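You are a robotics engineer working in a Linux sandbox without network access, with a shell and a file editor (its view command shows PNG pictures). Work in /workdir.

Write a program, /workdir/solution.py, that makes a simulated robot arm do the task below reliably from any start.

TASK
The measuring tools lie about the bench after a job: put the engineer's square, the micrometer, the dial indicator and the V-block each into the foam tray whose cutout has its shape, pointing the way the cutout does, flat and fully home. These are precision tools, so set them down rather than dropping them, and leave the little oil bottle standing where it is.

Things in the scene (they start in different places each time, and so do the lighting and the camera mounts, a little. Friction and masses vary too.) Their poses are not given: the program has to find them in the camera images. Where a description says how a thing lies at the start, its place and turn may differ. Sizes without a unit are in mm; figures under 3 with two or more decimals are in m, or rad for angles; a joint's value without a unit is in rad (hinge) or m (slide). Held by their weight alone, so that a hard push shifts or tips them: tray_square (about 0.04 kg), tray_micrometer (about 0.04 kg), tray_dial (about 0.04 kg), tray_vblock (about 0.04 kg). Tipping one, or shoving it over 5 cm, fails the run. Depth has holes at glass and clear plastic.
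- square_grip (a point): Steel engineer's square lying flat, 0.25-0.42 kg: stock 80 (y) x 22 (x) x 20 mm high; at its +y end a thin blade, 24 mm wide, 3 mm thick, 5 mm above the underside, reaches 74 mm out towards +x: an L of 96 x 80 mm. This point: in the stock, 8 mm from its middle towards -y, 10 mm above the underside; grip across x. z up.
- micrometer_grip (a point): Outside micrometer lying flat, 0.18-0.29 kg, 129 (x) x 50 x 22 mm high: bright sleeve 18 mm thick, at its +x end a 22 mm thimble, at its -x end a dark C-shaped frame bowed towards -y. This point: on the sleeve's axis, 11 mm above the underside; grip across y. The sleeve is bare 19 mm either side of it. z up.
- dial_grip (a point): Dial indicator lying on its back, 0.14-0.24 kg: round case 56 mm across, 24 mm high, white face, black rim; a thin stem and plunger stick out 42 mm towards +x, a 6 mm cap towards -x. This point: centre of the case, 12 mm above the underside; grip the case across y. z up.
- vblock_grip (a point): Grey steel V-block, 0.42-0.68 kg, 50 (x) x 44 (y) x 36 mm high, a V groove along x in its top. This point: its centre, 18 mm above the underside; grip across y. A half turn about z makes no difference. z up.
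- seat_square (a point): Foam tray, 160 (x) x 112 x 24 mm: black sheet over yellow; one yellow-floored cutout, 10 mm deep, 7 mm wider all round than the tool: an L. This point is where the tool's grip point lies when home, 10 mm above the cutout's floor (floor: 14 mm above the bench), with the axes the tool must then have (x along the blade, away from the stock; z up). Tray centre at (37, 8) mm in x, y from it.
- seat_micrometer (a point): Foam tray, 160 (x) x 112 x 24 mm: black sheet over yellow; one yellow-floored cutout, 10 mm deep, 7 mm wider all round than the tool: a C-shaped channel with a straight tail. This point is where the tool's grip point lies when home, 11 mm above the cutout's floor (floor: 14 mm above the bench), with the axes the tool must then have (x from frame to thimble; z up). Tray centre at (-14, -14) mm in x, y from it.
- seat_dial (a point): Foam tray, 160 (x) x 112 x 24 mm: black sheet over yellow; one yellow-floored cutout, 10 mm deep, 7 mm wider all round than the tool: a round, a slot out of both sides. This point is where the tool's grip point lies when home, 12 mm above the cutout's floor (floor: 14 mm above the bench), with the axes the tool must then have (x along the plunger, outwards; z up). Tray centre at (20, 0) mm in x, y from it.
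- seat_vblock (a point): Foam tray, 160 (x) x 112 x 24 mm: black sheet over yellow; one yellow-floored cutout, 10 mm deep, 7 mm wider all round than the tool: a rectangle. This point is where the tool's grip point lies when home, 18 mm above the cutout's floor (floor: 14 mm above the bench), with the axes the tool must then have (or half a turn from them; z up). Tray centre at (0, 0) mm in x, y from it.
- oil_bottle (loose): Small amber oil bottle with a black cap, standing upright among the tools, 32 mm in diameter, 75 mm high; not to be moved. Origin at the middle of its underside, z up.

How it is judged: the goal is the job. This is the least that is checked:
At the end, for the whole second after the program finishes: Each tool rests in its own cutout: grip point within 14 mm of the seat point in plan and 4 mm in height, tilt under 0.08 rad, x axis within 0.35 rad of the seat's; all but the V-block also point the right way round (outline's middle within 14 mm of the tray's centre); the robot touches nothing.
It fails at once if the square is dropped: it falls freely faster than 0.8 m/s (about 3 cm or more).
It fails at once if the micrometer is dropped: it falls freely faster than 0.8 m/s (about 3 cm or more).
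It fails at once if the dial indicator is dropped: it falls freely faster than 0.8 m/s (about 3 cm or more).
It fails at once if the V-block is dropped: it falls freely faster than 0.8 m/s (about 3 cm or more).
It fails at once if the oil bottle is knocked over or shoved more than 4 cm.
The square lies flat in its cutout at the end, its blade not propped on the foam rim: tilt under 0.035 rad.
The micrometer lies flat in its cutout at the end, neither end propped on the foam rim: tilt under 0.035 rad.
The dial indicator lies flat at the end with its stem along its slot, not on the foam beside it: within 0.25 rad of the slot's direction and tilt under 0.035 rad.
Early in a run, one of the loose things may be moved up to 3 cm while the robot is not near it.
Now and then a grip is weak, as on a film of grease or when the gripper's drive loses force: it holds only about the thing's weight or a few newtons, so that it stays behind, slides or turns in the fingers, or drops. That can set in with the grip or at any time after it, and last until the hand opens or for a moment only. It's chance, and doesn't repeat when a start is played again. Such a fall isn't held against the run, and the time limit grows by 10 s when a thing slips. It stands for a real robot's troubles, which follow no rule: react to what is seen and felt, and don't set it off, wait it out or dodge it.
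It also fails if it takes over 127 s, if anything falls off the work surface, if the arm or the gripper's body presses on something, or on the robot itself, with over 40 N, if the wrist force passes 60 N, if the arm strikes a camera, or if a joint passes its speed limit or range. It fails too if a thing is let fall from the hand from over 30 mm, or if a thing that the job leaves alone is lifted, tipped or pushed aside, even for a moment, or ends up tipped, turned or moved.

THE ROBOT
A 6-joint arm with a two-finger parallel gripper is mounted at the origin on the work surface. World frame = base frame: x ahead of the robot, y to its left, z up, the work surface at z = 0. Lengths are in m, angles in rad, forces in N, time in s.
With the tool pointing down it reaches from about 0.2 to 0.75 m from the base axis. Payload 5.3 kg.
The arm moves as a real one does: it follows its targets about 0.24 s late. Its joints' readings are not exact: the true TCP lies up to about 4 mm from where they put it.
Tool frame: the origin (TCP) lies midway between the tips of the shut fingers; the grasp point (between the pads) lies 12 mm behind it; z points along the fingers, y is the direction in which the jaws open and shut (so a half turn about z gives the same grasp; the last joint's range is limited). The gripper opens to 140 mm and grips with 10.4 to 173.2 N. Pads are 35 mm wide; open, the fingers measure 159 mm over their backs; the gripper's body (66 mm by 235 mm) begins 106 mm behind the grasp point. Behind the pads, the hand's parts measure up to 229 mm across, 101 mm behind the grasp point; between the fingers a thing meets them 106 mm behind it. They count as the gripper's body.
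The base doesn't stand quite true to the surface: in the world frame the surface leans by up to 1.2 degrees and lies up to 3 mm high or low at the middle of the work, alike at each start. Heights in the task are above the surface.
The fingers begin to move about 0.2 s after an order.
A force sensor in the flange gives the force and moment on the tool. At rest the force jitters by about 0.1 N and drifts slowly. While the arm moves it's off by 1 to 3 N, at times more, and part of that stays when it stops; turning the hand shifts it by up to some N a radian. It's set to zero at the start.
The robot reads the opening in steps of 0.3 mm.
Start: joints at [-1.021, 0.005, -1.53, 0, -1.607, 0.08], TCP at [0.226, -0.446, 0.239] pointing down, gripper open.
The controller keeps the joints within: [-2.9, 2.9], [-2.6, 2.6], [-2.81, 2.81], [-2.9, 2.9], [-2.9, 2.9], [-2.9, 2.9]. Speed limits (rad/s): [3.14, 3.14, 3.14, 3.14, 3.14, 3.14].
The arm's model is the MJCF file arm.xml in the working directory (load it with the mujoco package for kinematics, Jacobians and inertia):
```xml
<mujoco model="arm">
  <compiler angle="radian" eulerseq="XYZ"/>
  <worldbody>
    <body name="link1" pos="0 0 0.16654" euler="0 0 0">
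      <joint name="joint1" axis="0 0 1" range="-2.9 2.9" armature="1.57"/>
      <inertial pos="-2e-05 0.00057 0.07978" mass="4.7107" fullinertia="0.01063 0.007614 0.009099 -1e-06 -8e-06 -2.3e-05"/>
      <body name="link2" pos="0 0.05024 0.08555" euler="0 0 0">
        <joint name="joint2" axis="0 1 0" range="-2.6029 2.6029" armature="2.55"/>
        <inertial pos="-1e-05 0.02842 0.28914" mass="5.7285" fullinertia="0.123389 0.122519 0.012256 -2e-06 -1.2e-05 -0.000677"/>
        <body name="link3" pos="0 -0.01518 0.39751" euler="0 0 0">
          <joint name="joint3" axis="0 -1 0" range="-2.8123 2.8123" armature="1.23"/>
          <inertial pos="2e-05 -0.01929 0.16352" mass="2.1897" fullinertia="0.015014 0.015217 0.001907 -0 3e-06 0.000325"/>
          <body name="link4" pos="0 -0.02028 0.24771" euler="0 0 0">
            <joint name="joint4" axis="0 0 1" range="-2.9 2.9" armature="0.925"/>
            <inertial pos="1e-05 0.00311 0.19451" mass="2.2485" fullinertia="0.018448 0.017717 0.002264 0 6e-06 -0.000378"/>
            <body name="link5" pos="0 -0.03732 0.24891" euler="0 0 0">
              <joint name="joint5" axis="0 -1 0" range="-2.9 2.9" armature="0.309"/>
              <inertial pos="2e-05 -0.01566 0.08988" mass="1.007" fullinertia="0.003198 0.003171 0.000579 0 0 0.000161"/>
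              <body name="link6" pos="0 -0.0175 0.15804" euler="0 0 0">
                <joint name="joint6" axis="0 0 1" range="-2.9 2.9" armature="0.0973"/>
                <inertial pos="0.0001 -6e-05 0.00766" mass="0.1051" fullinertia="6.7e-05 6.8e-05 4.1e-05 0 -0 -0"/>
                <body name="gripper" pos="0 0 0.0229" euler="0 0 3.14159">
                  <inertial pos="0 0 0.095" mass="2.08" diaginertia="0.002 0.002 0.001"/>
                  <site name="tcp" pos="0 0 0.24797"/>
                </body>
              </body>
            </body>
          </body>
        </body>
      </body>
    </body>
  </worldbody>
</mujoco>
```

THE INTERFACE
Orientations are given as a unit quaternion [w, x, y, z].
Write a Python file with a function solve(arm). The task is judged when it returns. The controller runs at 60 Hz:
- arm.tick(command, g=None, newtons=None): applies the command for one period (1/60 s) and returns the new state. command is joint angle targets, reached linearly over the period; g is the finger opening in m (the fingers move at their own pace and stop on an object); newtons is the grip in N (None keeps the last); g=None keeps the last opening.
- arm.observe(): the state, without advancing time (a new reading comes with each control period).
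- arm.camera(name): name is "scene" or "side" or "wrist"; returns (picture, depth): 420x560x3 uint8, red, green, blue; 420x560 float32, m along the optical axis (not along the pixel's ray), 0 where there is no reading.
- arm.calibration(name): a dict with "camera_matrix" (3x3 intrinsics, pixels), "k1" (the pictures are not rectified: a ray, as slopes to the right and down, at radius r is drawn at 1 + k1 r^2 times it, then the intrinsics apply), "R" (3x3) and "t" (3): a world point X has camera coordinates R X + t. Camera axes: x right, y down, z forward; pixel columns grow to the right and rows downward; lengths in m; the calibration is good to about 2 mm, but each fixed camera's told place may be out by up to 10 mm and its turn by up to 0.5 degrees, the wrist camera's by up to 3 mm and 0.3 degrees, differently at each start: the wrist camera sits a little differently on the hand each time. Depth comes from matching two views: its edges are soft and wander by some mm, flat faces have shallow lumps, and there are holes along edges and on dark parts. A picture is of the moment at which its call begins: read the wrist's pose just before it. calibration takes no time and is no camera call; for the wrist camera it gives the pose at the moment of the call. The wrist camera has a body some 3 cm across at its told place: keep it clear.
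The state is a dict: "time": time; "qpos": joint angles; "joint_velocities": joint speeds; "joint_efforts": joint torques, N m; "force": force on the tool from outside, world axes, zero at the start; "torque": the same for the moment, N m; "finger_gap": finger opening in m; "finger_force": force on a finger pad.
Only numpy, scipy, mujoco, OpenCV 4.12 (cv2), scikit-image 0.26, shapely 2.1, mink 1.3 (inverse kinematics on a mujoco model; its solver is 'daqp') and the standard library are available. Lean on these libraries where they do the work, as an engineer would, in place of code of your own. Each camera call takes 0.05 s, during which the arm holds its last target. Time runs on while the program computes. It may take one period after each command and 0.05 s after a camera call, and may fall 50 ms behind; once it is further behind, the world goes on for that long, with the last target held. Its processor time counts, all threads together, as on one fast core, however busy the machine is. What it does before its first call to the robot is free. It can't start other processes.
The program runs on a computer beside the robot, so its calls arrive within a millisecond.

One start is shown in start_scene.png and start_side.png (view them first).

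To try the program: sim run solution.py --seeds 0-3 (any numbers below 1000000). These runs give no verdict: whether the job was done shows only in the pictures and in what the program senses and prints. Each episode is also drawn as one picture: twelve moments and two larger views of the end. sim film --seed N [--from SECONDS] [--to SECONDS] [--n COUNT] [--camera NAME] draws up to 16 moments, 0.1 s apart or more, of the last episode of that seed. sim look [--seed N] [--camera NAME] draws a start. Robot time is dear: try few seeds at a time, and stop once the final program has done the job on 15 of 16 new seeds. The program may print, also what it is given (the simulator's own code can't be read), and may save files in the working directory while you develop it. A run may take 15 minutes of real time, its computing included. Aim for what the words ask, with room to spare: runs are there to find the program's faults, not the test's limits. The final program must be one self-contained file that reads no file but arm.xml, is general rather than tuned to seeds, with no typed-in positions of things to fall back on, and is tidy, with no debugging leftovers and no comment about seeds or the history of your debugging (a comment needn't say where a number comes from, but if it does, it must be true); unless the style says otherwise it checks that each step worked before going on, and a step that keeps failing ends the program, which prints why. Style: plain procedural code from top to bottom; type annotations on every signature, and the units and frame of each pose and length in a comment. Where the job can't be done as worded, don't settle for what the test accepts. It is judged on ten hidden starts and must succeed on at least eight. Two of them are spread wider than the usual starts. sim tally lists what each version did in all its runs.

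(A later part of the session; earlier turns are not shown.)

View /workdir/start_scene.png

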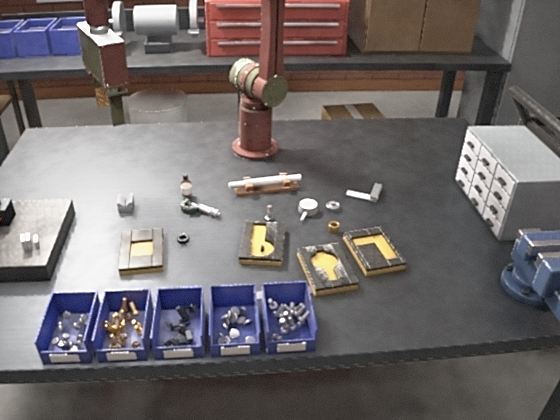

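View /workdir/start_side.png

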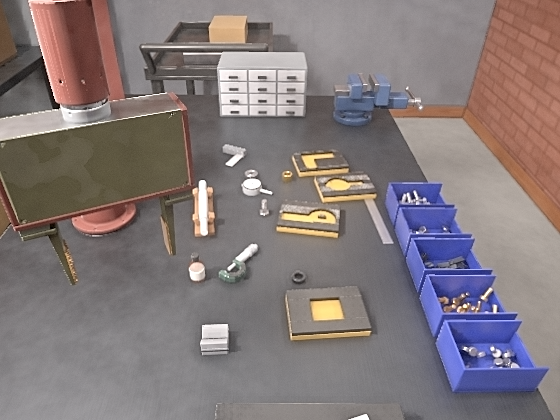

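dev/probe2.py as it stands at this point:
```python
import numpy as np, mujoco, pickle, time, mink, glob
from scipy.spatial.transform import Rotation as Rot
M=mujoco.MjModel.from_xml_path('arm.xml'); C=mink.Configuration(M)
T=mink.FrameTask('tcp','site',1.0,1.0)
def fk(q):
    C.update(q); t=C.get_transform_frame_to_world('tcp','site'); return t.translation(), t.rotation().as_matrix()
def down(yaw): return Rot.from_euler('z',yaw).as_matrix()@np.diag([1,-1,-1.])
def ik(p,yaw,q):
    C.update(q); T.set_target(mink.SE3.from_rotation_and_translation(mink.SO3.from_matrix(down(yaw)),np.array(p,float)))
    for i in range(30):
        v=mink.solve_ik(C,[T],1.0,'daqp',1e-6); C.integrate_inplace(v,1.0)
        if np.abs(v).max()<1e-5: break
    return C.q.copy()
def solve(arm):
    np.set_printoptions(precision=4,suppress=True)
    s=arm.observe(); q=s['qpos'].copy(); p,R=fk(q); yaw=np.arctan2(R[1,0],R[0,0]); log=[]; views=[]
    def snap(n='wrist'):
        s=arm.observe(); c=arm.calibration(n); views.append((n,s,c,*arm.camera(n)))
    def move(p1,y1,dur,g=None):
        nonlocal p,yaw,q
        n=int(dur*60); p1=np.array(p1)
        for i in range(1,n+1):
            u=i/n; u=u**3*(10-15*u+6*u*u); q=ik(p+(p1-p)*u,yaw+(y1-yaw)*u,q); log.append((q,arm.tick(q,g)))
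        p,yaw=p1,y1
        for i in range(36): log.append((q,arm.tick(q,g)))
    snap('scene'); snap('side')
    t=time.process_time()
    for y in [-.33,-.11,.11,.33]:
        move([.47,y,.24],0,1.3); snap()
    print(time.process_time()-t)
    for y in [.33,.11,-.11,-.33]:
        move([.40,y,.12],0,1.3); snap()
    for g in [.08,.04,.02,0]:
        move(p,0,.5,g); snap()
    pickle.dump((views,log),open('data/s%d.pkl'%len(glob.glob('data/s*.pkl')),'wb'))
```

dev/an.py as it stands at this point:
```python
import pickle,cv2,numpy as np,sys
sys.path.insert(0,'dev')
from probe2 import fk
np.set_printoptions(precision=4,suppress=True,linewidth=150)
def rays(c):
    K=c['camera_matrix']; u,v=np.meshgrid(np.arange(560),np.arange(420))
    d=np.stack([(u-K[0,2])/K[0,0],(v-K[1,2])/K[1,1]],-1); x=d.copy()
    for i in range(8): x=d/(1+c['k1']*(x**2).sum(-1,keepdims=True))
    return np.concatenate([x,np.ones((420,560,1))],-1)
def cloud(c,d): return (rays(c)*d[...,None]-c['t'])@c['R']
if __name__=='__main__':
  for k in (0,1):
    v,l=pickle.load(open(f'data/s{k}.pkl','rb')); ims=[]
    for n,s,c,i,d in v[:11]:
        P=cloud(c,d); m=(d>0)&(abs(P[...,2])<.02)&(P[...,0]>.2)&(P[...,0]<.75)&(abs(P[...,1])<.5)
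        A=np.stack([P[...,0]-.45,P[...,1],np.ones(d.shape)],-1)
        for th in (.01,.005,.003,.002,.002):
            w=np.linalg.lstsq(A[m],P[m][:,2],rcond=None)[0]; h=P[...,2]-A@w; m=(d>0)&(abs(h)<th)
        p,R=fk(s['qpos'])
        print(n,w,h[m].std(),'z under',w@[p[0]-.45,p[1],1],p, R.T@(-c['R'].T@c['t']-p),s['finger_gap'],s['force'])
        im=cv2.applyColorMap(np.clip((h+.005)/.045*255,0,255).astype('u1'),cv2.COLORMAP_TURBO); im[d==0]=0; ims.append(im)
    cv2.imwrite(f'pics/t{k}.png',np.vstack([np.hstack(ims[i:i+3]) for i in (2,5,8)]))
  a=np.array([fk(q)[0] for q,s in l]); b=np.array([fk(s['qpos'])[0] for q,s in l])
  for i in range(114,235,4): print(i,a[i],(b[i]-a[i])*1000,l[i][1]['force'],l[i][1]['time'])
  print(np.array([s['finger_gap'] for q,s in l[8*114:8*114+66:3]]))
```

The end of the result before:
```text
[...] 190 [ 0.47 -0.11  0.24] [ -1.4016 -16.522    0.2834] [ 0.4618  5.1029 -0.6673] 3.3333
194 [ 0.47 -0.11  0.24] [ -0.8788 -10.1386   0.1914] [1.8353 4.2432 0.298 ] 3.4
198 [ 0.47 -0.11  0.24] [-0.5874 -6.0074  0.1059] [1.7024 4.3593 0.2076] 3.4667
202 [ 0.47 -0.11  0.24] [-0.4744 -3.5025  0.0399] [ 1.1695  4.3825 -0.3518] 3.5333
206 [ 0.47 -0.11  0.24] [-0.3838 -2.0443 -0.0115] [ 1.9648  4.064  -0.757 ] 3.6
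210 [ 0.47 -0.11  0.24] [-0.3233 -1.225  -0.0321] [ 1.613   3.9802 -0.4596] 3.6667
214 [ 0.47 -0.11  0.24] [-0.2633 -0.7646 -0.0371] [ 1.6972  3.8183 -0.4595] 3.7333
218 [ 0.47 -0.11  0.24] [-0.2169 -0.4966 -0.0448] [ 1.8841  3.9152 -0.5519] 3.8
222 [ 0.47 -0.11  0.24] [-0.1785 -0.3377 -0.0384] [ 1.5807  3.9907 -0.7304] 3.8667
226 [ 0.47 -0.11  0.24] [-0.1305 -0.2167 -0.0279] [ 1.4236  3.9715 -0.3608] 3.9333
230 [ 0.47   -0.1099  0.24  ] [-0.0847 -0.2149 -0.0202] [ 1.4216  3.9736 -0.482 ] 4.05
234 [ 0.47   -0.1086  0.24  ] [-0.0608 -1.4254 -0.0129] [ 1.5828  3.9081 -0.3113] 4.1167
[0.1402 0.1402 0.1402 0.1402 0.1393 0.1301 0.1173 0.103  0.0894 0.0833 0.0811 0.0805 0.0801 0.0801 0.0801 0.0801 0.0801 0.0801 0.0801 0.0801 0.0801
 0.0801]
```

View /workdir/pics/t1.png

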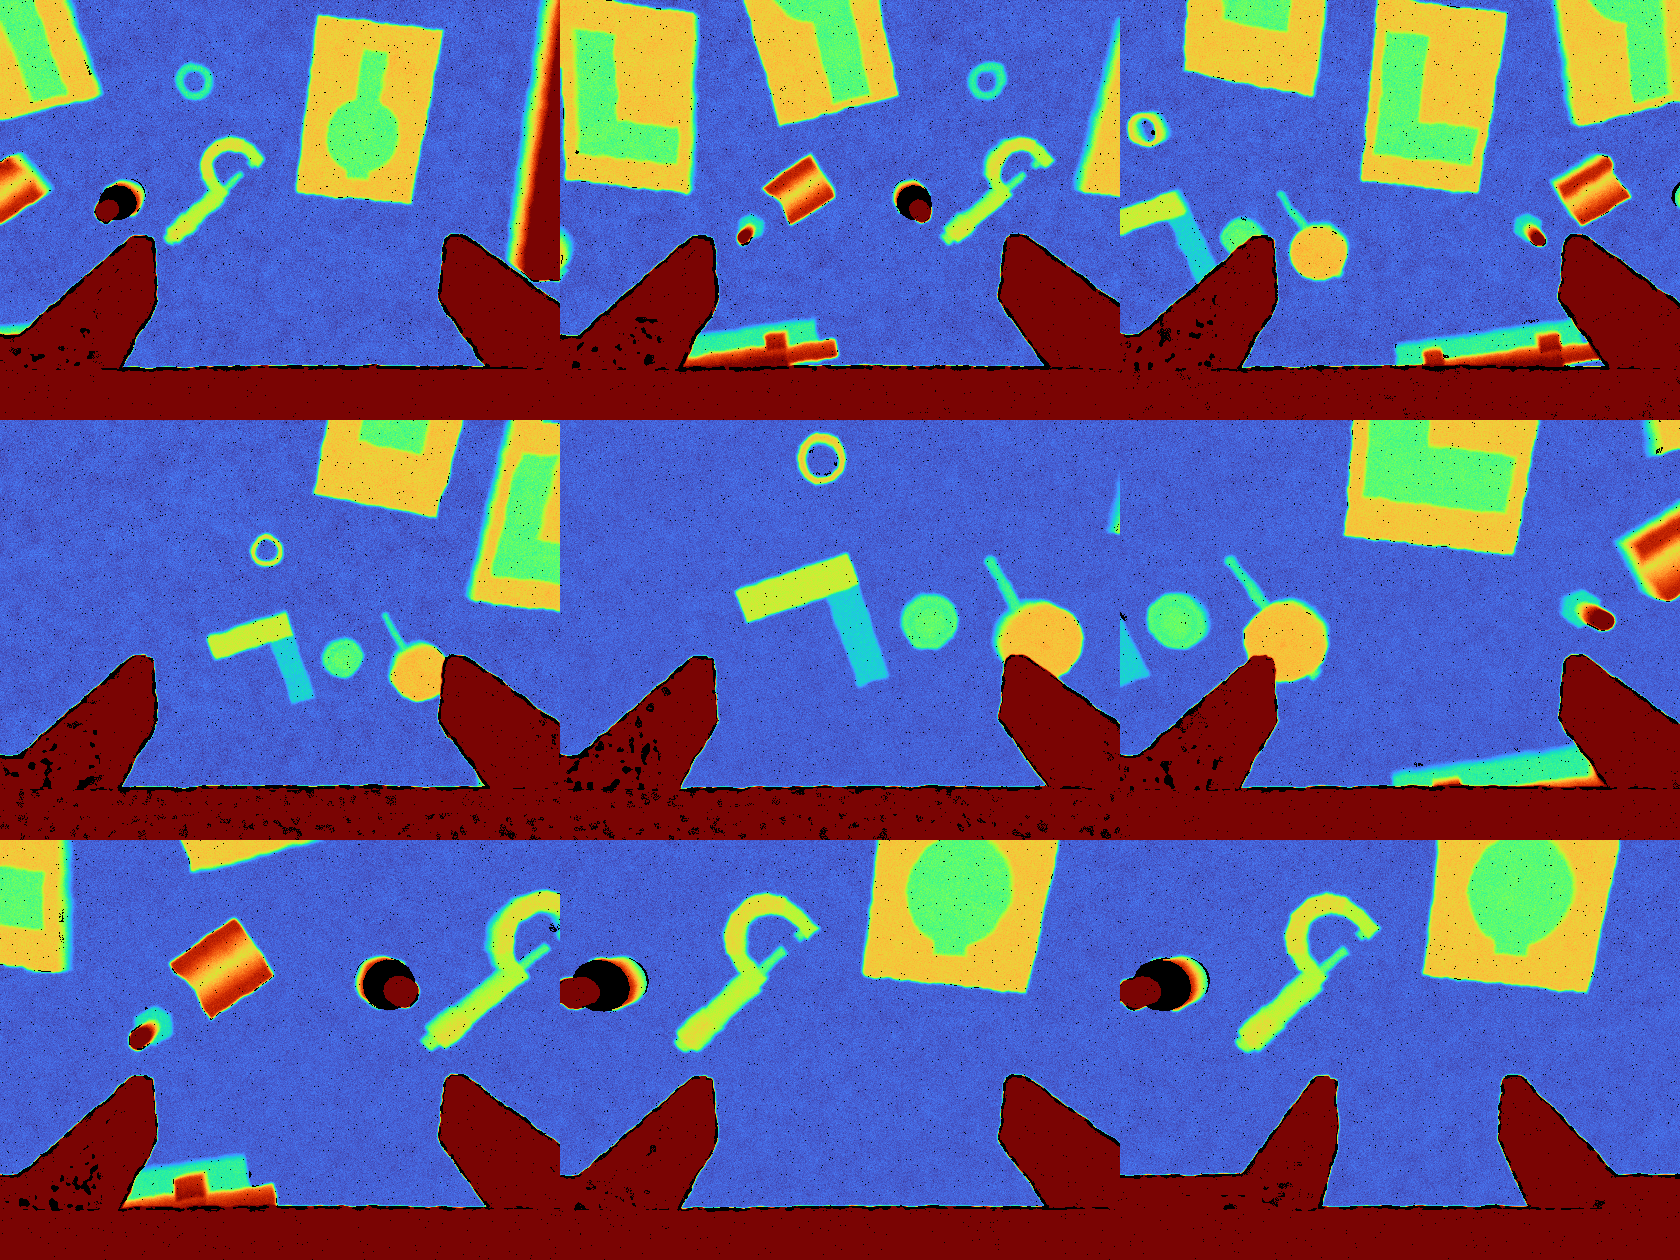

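```bash
cd /workdir; python - <<'E'
s=open('dev/probe2.py').read()
a=s.index("    t=time.process_time()"); b=s.index("    pickle.dump")
s=s[:a]+'''    snap()
    for y in [-.30,0,.30]:
        move([.42,y,.30],0,1.3); snap()
    for y in [.30,.10,-.1,-.3]:
        move([.58,y,.16],0,1.1); snap()
    move([.28,-.35,.08],0,1.5,.03); snap()
    move([.28,-.35,.004],0,1.0)
    f0=arm.observe()['force'].copy(); hit=None
    for i in range(240):
        if hit is None: p=p-[0,0,.006/60]
        q=ik(p,0,q); s=arm.tick(q); f=(s['force']-f0)[2]
        if hit is None and f>3: hit=i
        if hit is not None or i%10==0: print(i,round(p[2]*1000,2),round(fk(s['qpos'])[0][2]*1000,2),round(f,2))
        if hit is not None and (i>hit+20 or f>35): break
    move([.28,-.35,.08],0,.6)
'''+s[b:]
open('dev/probe3.py','w').write(s)
E
sim run dev/probe3.py --seeds 2; cat > dev/an2.py <<'E'
from an import *
ims=[]
for k in (0,1,2):
    v,l=pickle.load(open(f'data/s{k}.pkl','rb'))
    n,s,c,i,d=v[2]; p,R=fk(s['qpos']); P=(cloud(c,d)[d>0]-p)@R; P=P[P[:,2]<.03]
    row=[]
    for a,b,m in ((1,2,P[:,0]>-1),(0,2,P[:,1]>0),(0,2,P[:,1]<0)):
        im=np.zeros((400,720 if a==1 else 320),'u1'); u=(P[m,a]*4000+im.shape[1]//2).astype(int); w=(P[m,b]*4000+360).astype(int); ok=(u>=0)&(u<im.shape[1])&(w>=0)&(w<400); im[w[ok],u[ok]]=255
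        im[360]=120; im[:,im.shape[1]//2]=120
        for o in ((-280,280) if a==1 else (-70,70)): im[:,im.shape[1]//2+o]=90
        row.append(im)
    ims.append(np.hstack(row))
cv2.imwrite('pics/t0.png',np.vstack(ims))
r=[x[3][...,::-1] for x in v[2:]]
cv2.imwrite(f'pics/t1.png',np.vstack([np.hstack(r[i:i+3]) for i in (0,3,6)]))
n,s,c,i,d=v[-1]; P=cloud(c,d); m=(d>0)&(np.hypot(P[...,0]-.28,P[...,1]+.35)<.06)&(P[...,2]<.02); 
print(np.linalg.lstsq(np.c_[P[m][:,:2]-[.28,-.35],np.ones(m.sum())],P[m][:,2],rcond=None)[0])
for k in (0,1,2):
  v,l=pickle.load(open(f'data/s{k}.pkl','rb')); n,s,c,i,d=v[0]; P=cloud(c,d)[d>0]
  for m in ((P[:,1]>.3),(P[:,1]<-.3)):
    Q=P[m&(P[:,2]>.11)&(P[:,0]>.35)&(P[:,0]<1)]; print(np.percentile(Q,[1,99],axis=0))
E
python dev/an2.py
```

View /workdir/pics/t0.png

View /workdir/pics/t1.png

```text
seed 2: ran (21.15 s)
  peaks (forces smoothed over 0.04 s; joint_speed as a share of its limit): {'wrist_N': 15.08, 'joint_speed': 0.28}
  printed:
    0 3.9 4.2 -0.12
    10 2.9 3.96 0.11
    20 1.9 3.24 -0.22
    30 0.9 2.3 -0.33
    40 -0.1 1.32 -0.27
    50 -1.1 0.32 -0.06
    60 -2.1 -0.7 -0.55
    70 -3.1 -1.73 -0.02
    80 -4.1 -2.74 0.0
    90 -5.1 -3.74 0.31
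    92 -5.3 -3.89 5.06
    93 -5.3 -3.91 6.44
    94 -5.3 -3.9 7.5
    95 -5.3 -3.92 8.38
    96 -5.3 -3.92 9.55
    97 -5.3 -3.93 10.24
    98 -5.3 -3.93 10.73
    99 -5.3 -3.93 11.32
    100 -5.3 -3.94 11.98
    101 -5.3 -3.95 12.24
    102 -5.3 -3.95 13.12
    103 -5.3 -3.96 15.03
    104 -5.3 -3.95 14.75
    105 -5.3 -3.96 15.01
    106 -5.3 -3.96 14.87
    107 -5.3 -3.96 14.79
    108 -5.3 -3.96 14.9
    109 -5.3 -3.96 15.06
    110 -5.3 -3.96 14.7
    111 -5.3 -3.96 14.88
    112 -5.3 -3.96 14.86
    113 -5.3 -3.96 15.0
seed 2 drawn, picture: /workdir/pics/film_4_2.png
1 run
[ 0.0549  0.176  -0.0033]
[[0.3552 0.5966 0.1115]
 [0.9026 0.8367 0.2325]]
[[ 0.4292 -0.7488  0.1119]
 [ 0.4739 -0.7275  0.174 ]]
[[0.3549 0.5966 0.1116]
 [0.9024 0.8388 0.2134]]
[[ 0.3502 -0.7535  0.1283]
 [ 0.4724 -0.4034  0.4627]]
[[0.3559 0.603  0.1118]
 [0.8976 0.8398 0.2231]]
Traceback (most recent call last):
  File "/workdir/dev/an2.py", line 21, in <module>
    Q=P[m&(P[:,2]>.11)&(P[:,0]>.35)&(P[:,0]<1)]; print(np.percentile(Q,[1,99],axis=0))
                                                       ~~~~~~~~~~~~~^^^^^^^^^^^^^^^^^
IndexError: index -1 is out of bounds for axis 0 with size 0
```

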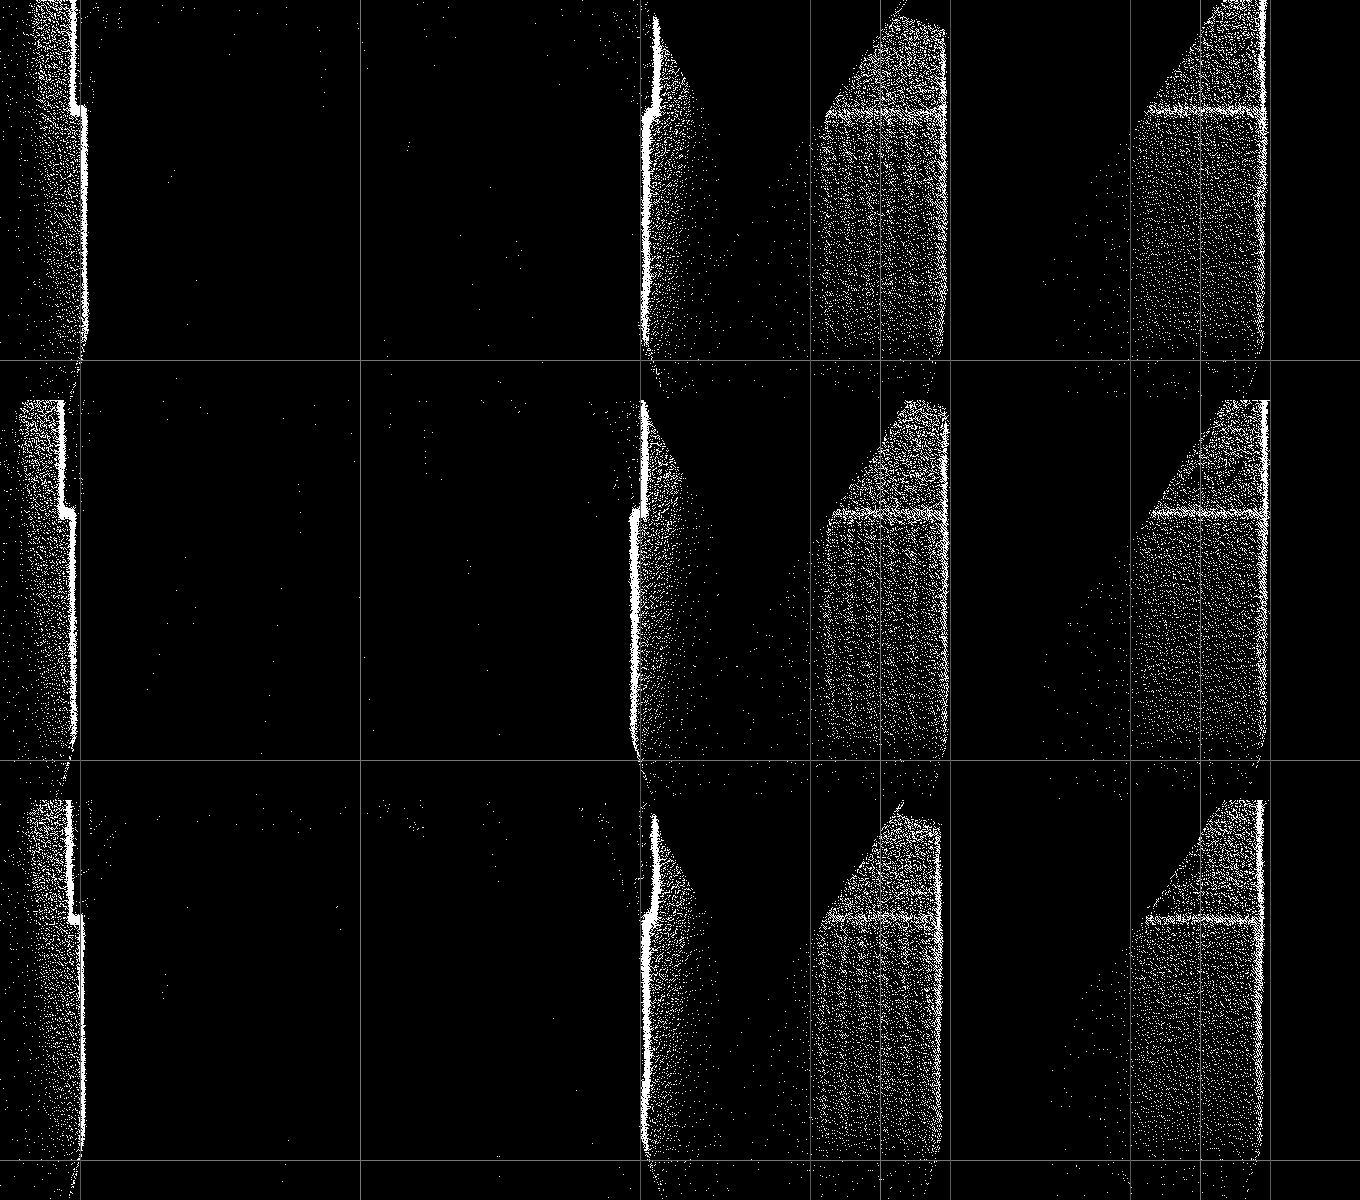

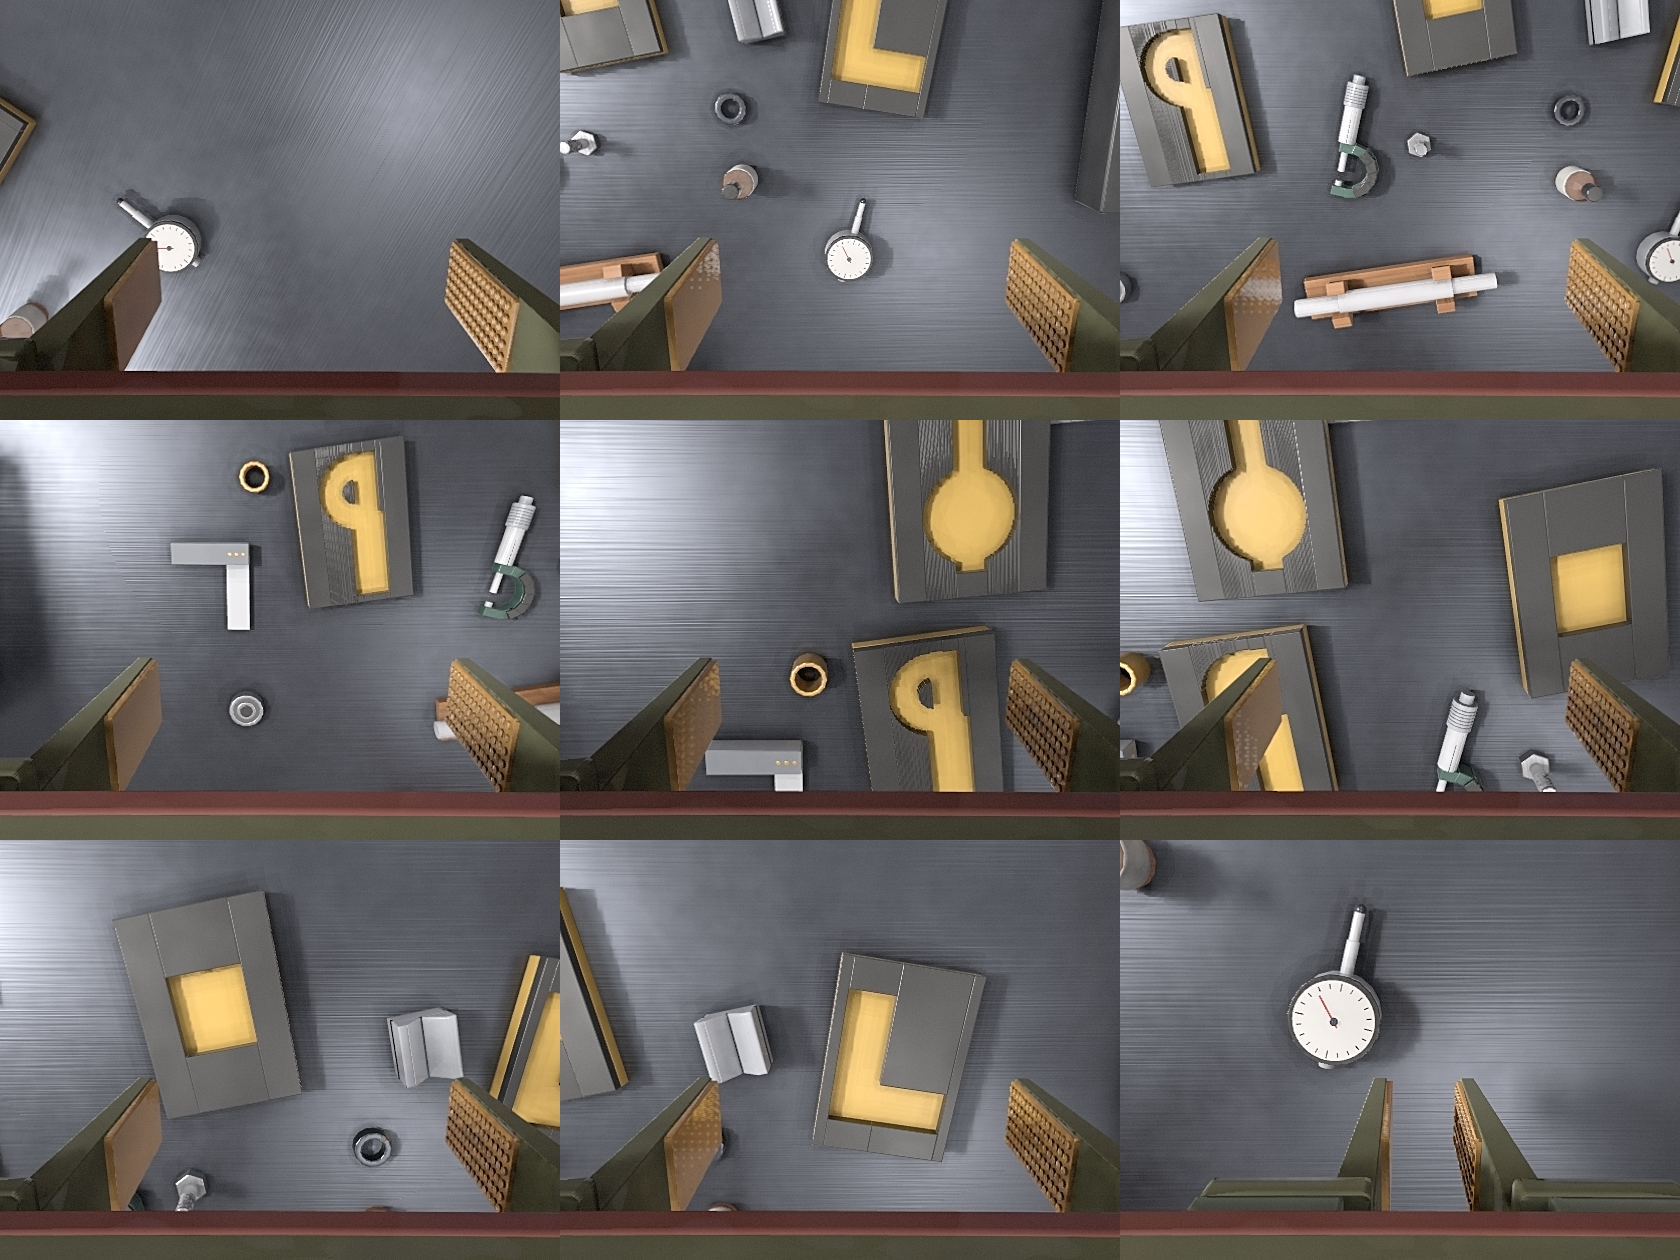

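```bash
cd /workdir; cat > dev/an3.py <<'E'
from an import *
from scipy.interpolate import griddata
def flat(k,j):
    v,l=pickle.load(open(f'data/s{k}.pkl','rb')); n,s,c,i,d=v[j]
    P=cloud(c,d); A=np.stack([P[...,0],P[...,1],np.ones(d.shape)],-1); w=np.array([-.011,.018,.004]); h=P[...,2]-A@w
    for th in (.007,.005,.003,.002,.002):
        m=(d>0)&(abs(h)<th); w=np.linalg.lstsq(A[m],P[m][:,2],rcond=None)[0]; h=P[...,2]-A@w
    P[...,2]=h; return P,i,d,w
def ortho(k,j,o,e,shift=(0,0)):
    P,i,d,w=flat(k,j); a=P[o[1],o[0],:2]; b=P[e[1],e[0],:2]; x=(b-a)/np.linalg.norm(b-a); Rm=np.array([x,[-x[1],x[0]]])
    m=(d>0)&(P[...,2]<.06); Q=(P[m][:,:2]-a)@Rm.T*1000+shift; ok=(abs(Q)<110).all(1)
    gx,gy=np.meshgrid(np.arange(-400,400)/4,np.arange(280,-280,-1)/4)
    r=griddata(Q[ok],np.c_[P[m][ok,2],i[m][ok]],(gx,gy),'nearest')
    H=cv2.applyColorMap(np.clip(r[...,0]/.04*255,0,255).astype('u1'),cv2.COLORMAP_TURBO); I=r[...,:0:-1].astype('u1')
    for im in (H,I):
        im[::40,::2]=200; im[::2,::40]=200; im[280]=255; im[:,400]=255
    return np.hstack([H,I])
print(flat(2,-1)[3]@[.28,-.35,1])
cv2.imwrite('pics/t0.png',np.vstack([ortho(1,9,(188,170),(140,200)) ,ortho(2,-1,(214,182),(240,70)),ortho(0,9,(292,105),(275,143))]))
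cv2.imwrite('pics/t1.png',np.vstack([ortho(2,5,(368,115),(374,165)) ,ortho(1,2,(362,135),(376,60)),ortho(1,4,(300,130),(310,50))]))
E
python dev/an3.py
```

View /workdir/pics/t0.png

View /workdir/pics/t1.png

```text
-0.0066250900260887225
```

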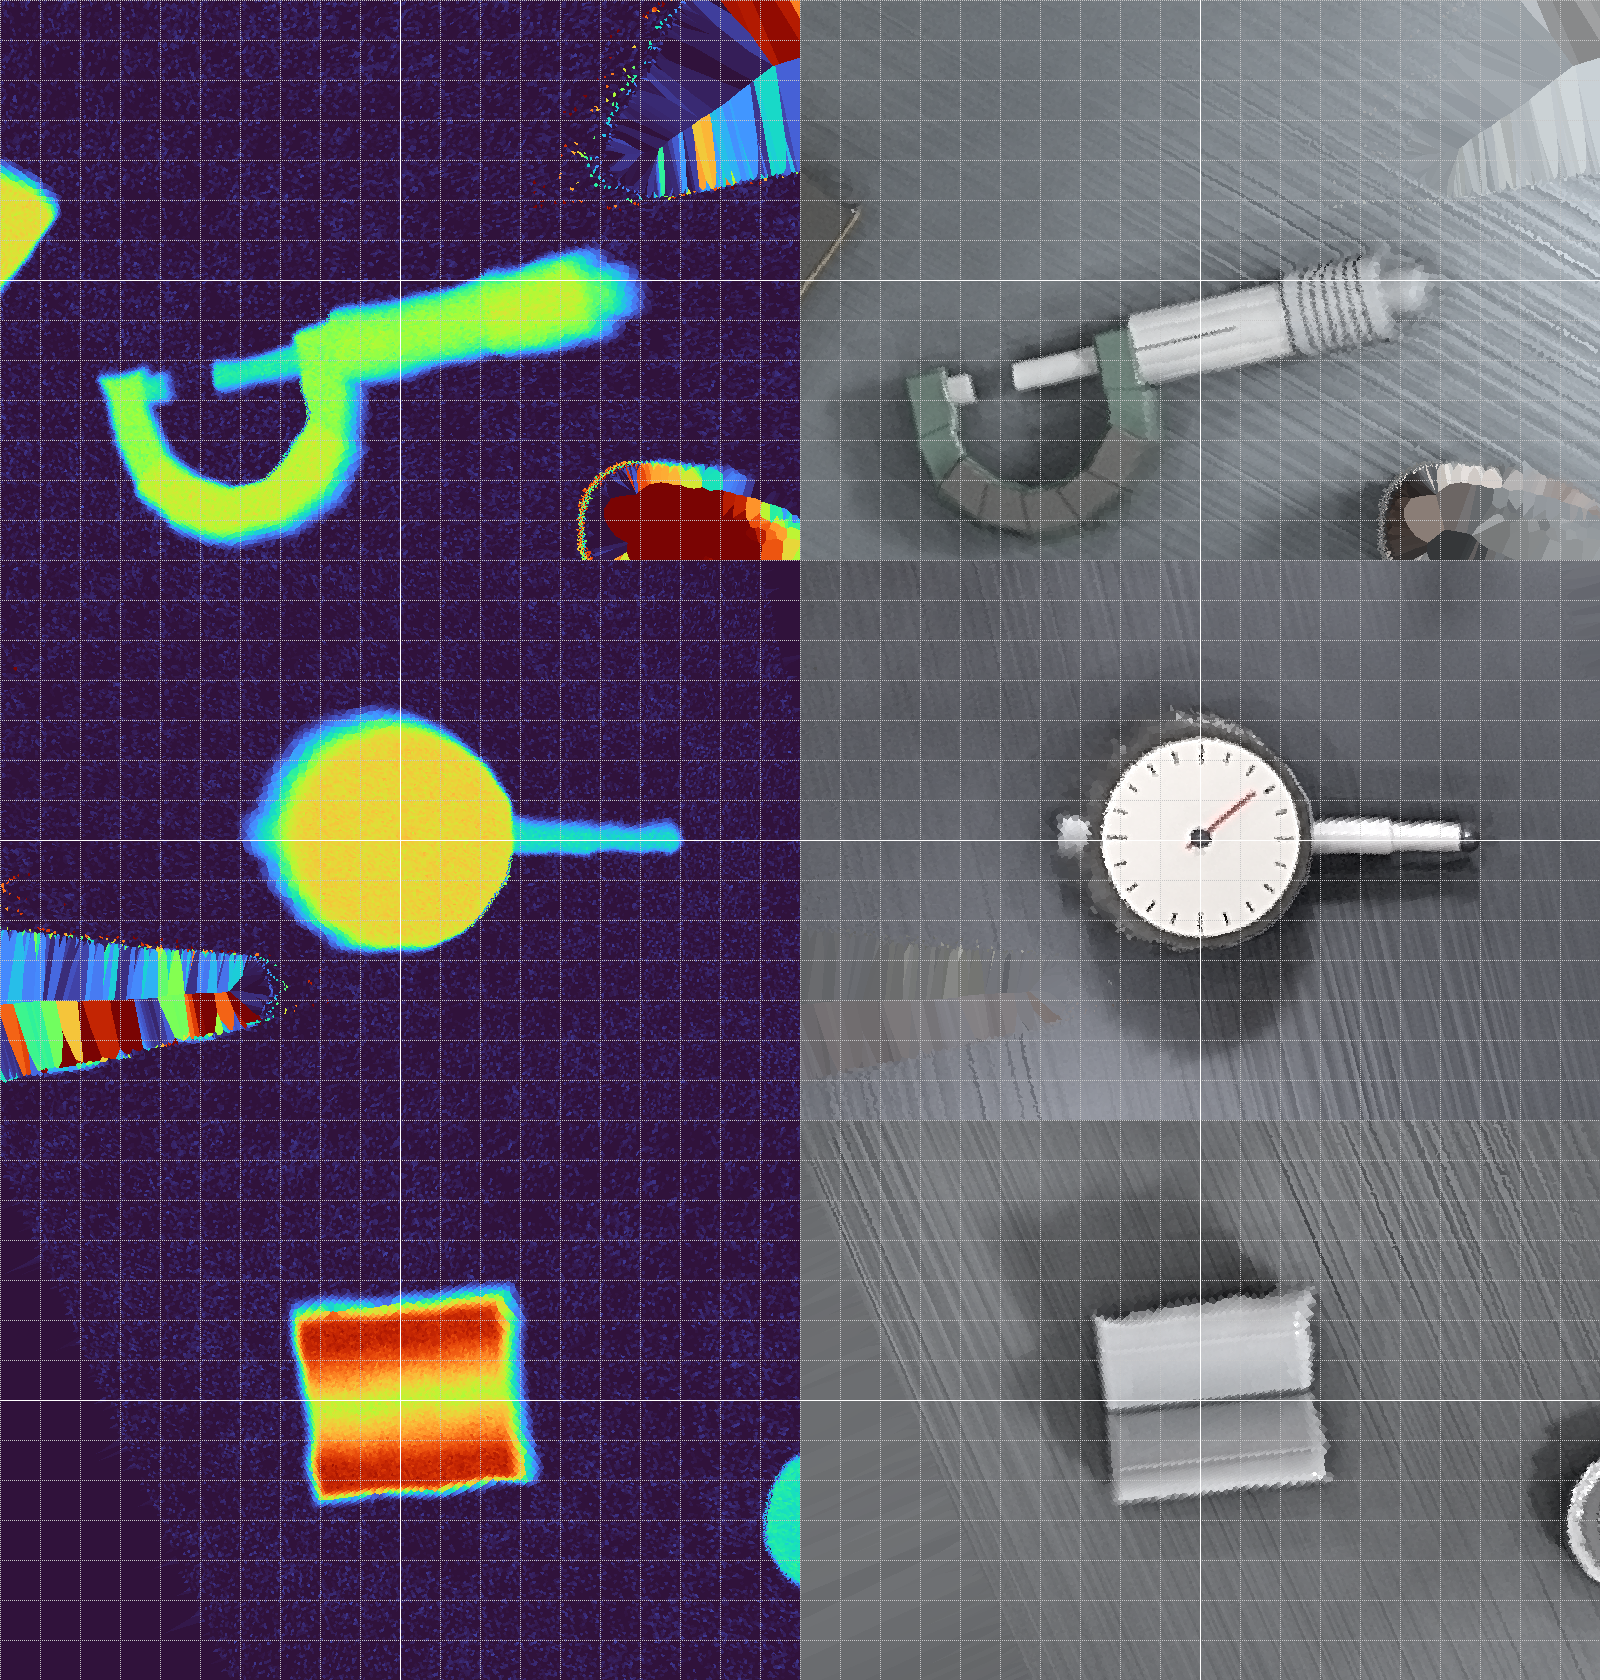

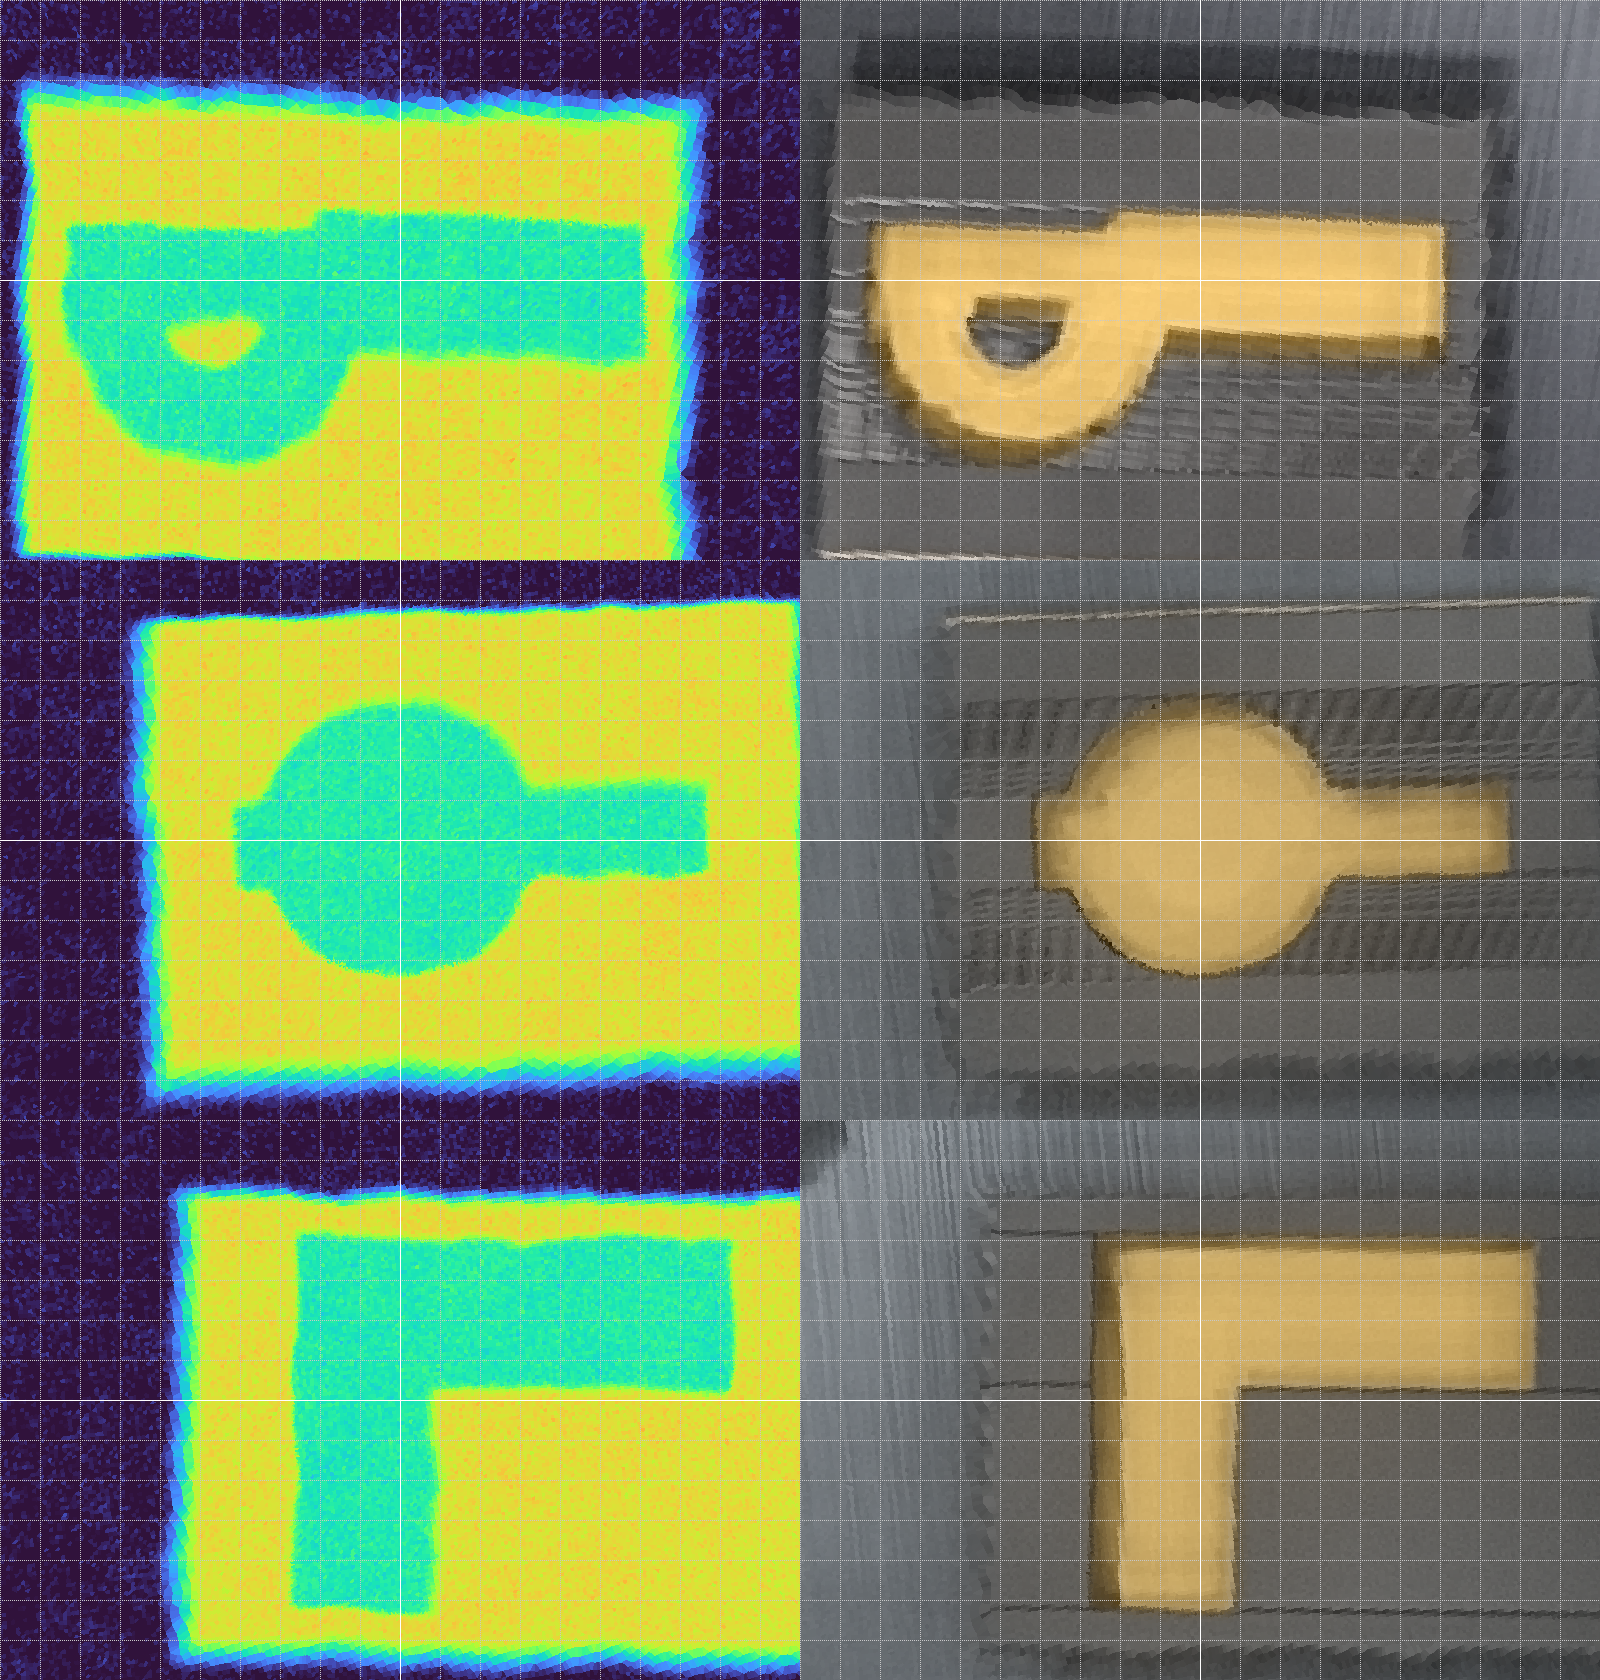

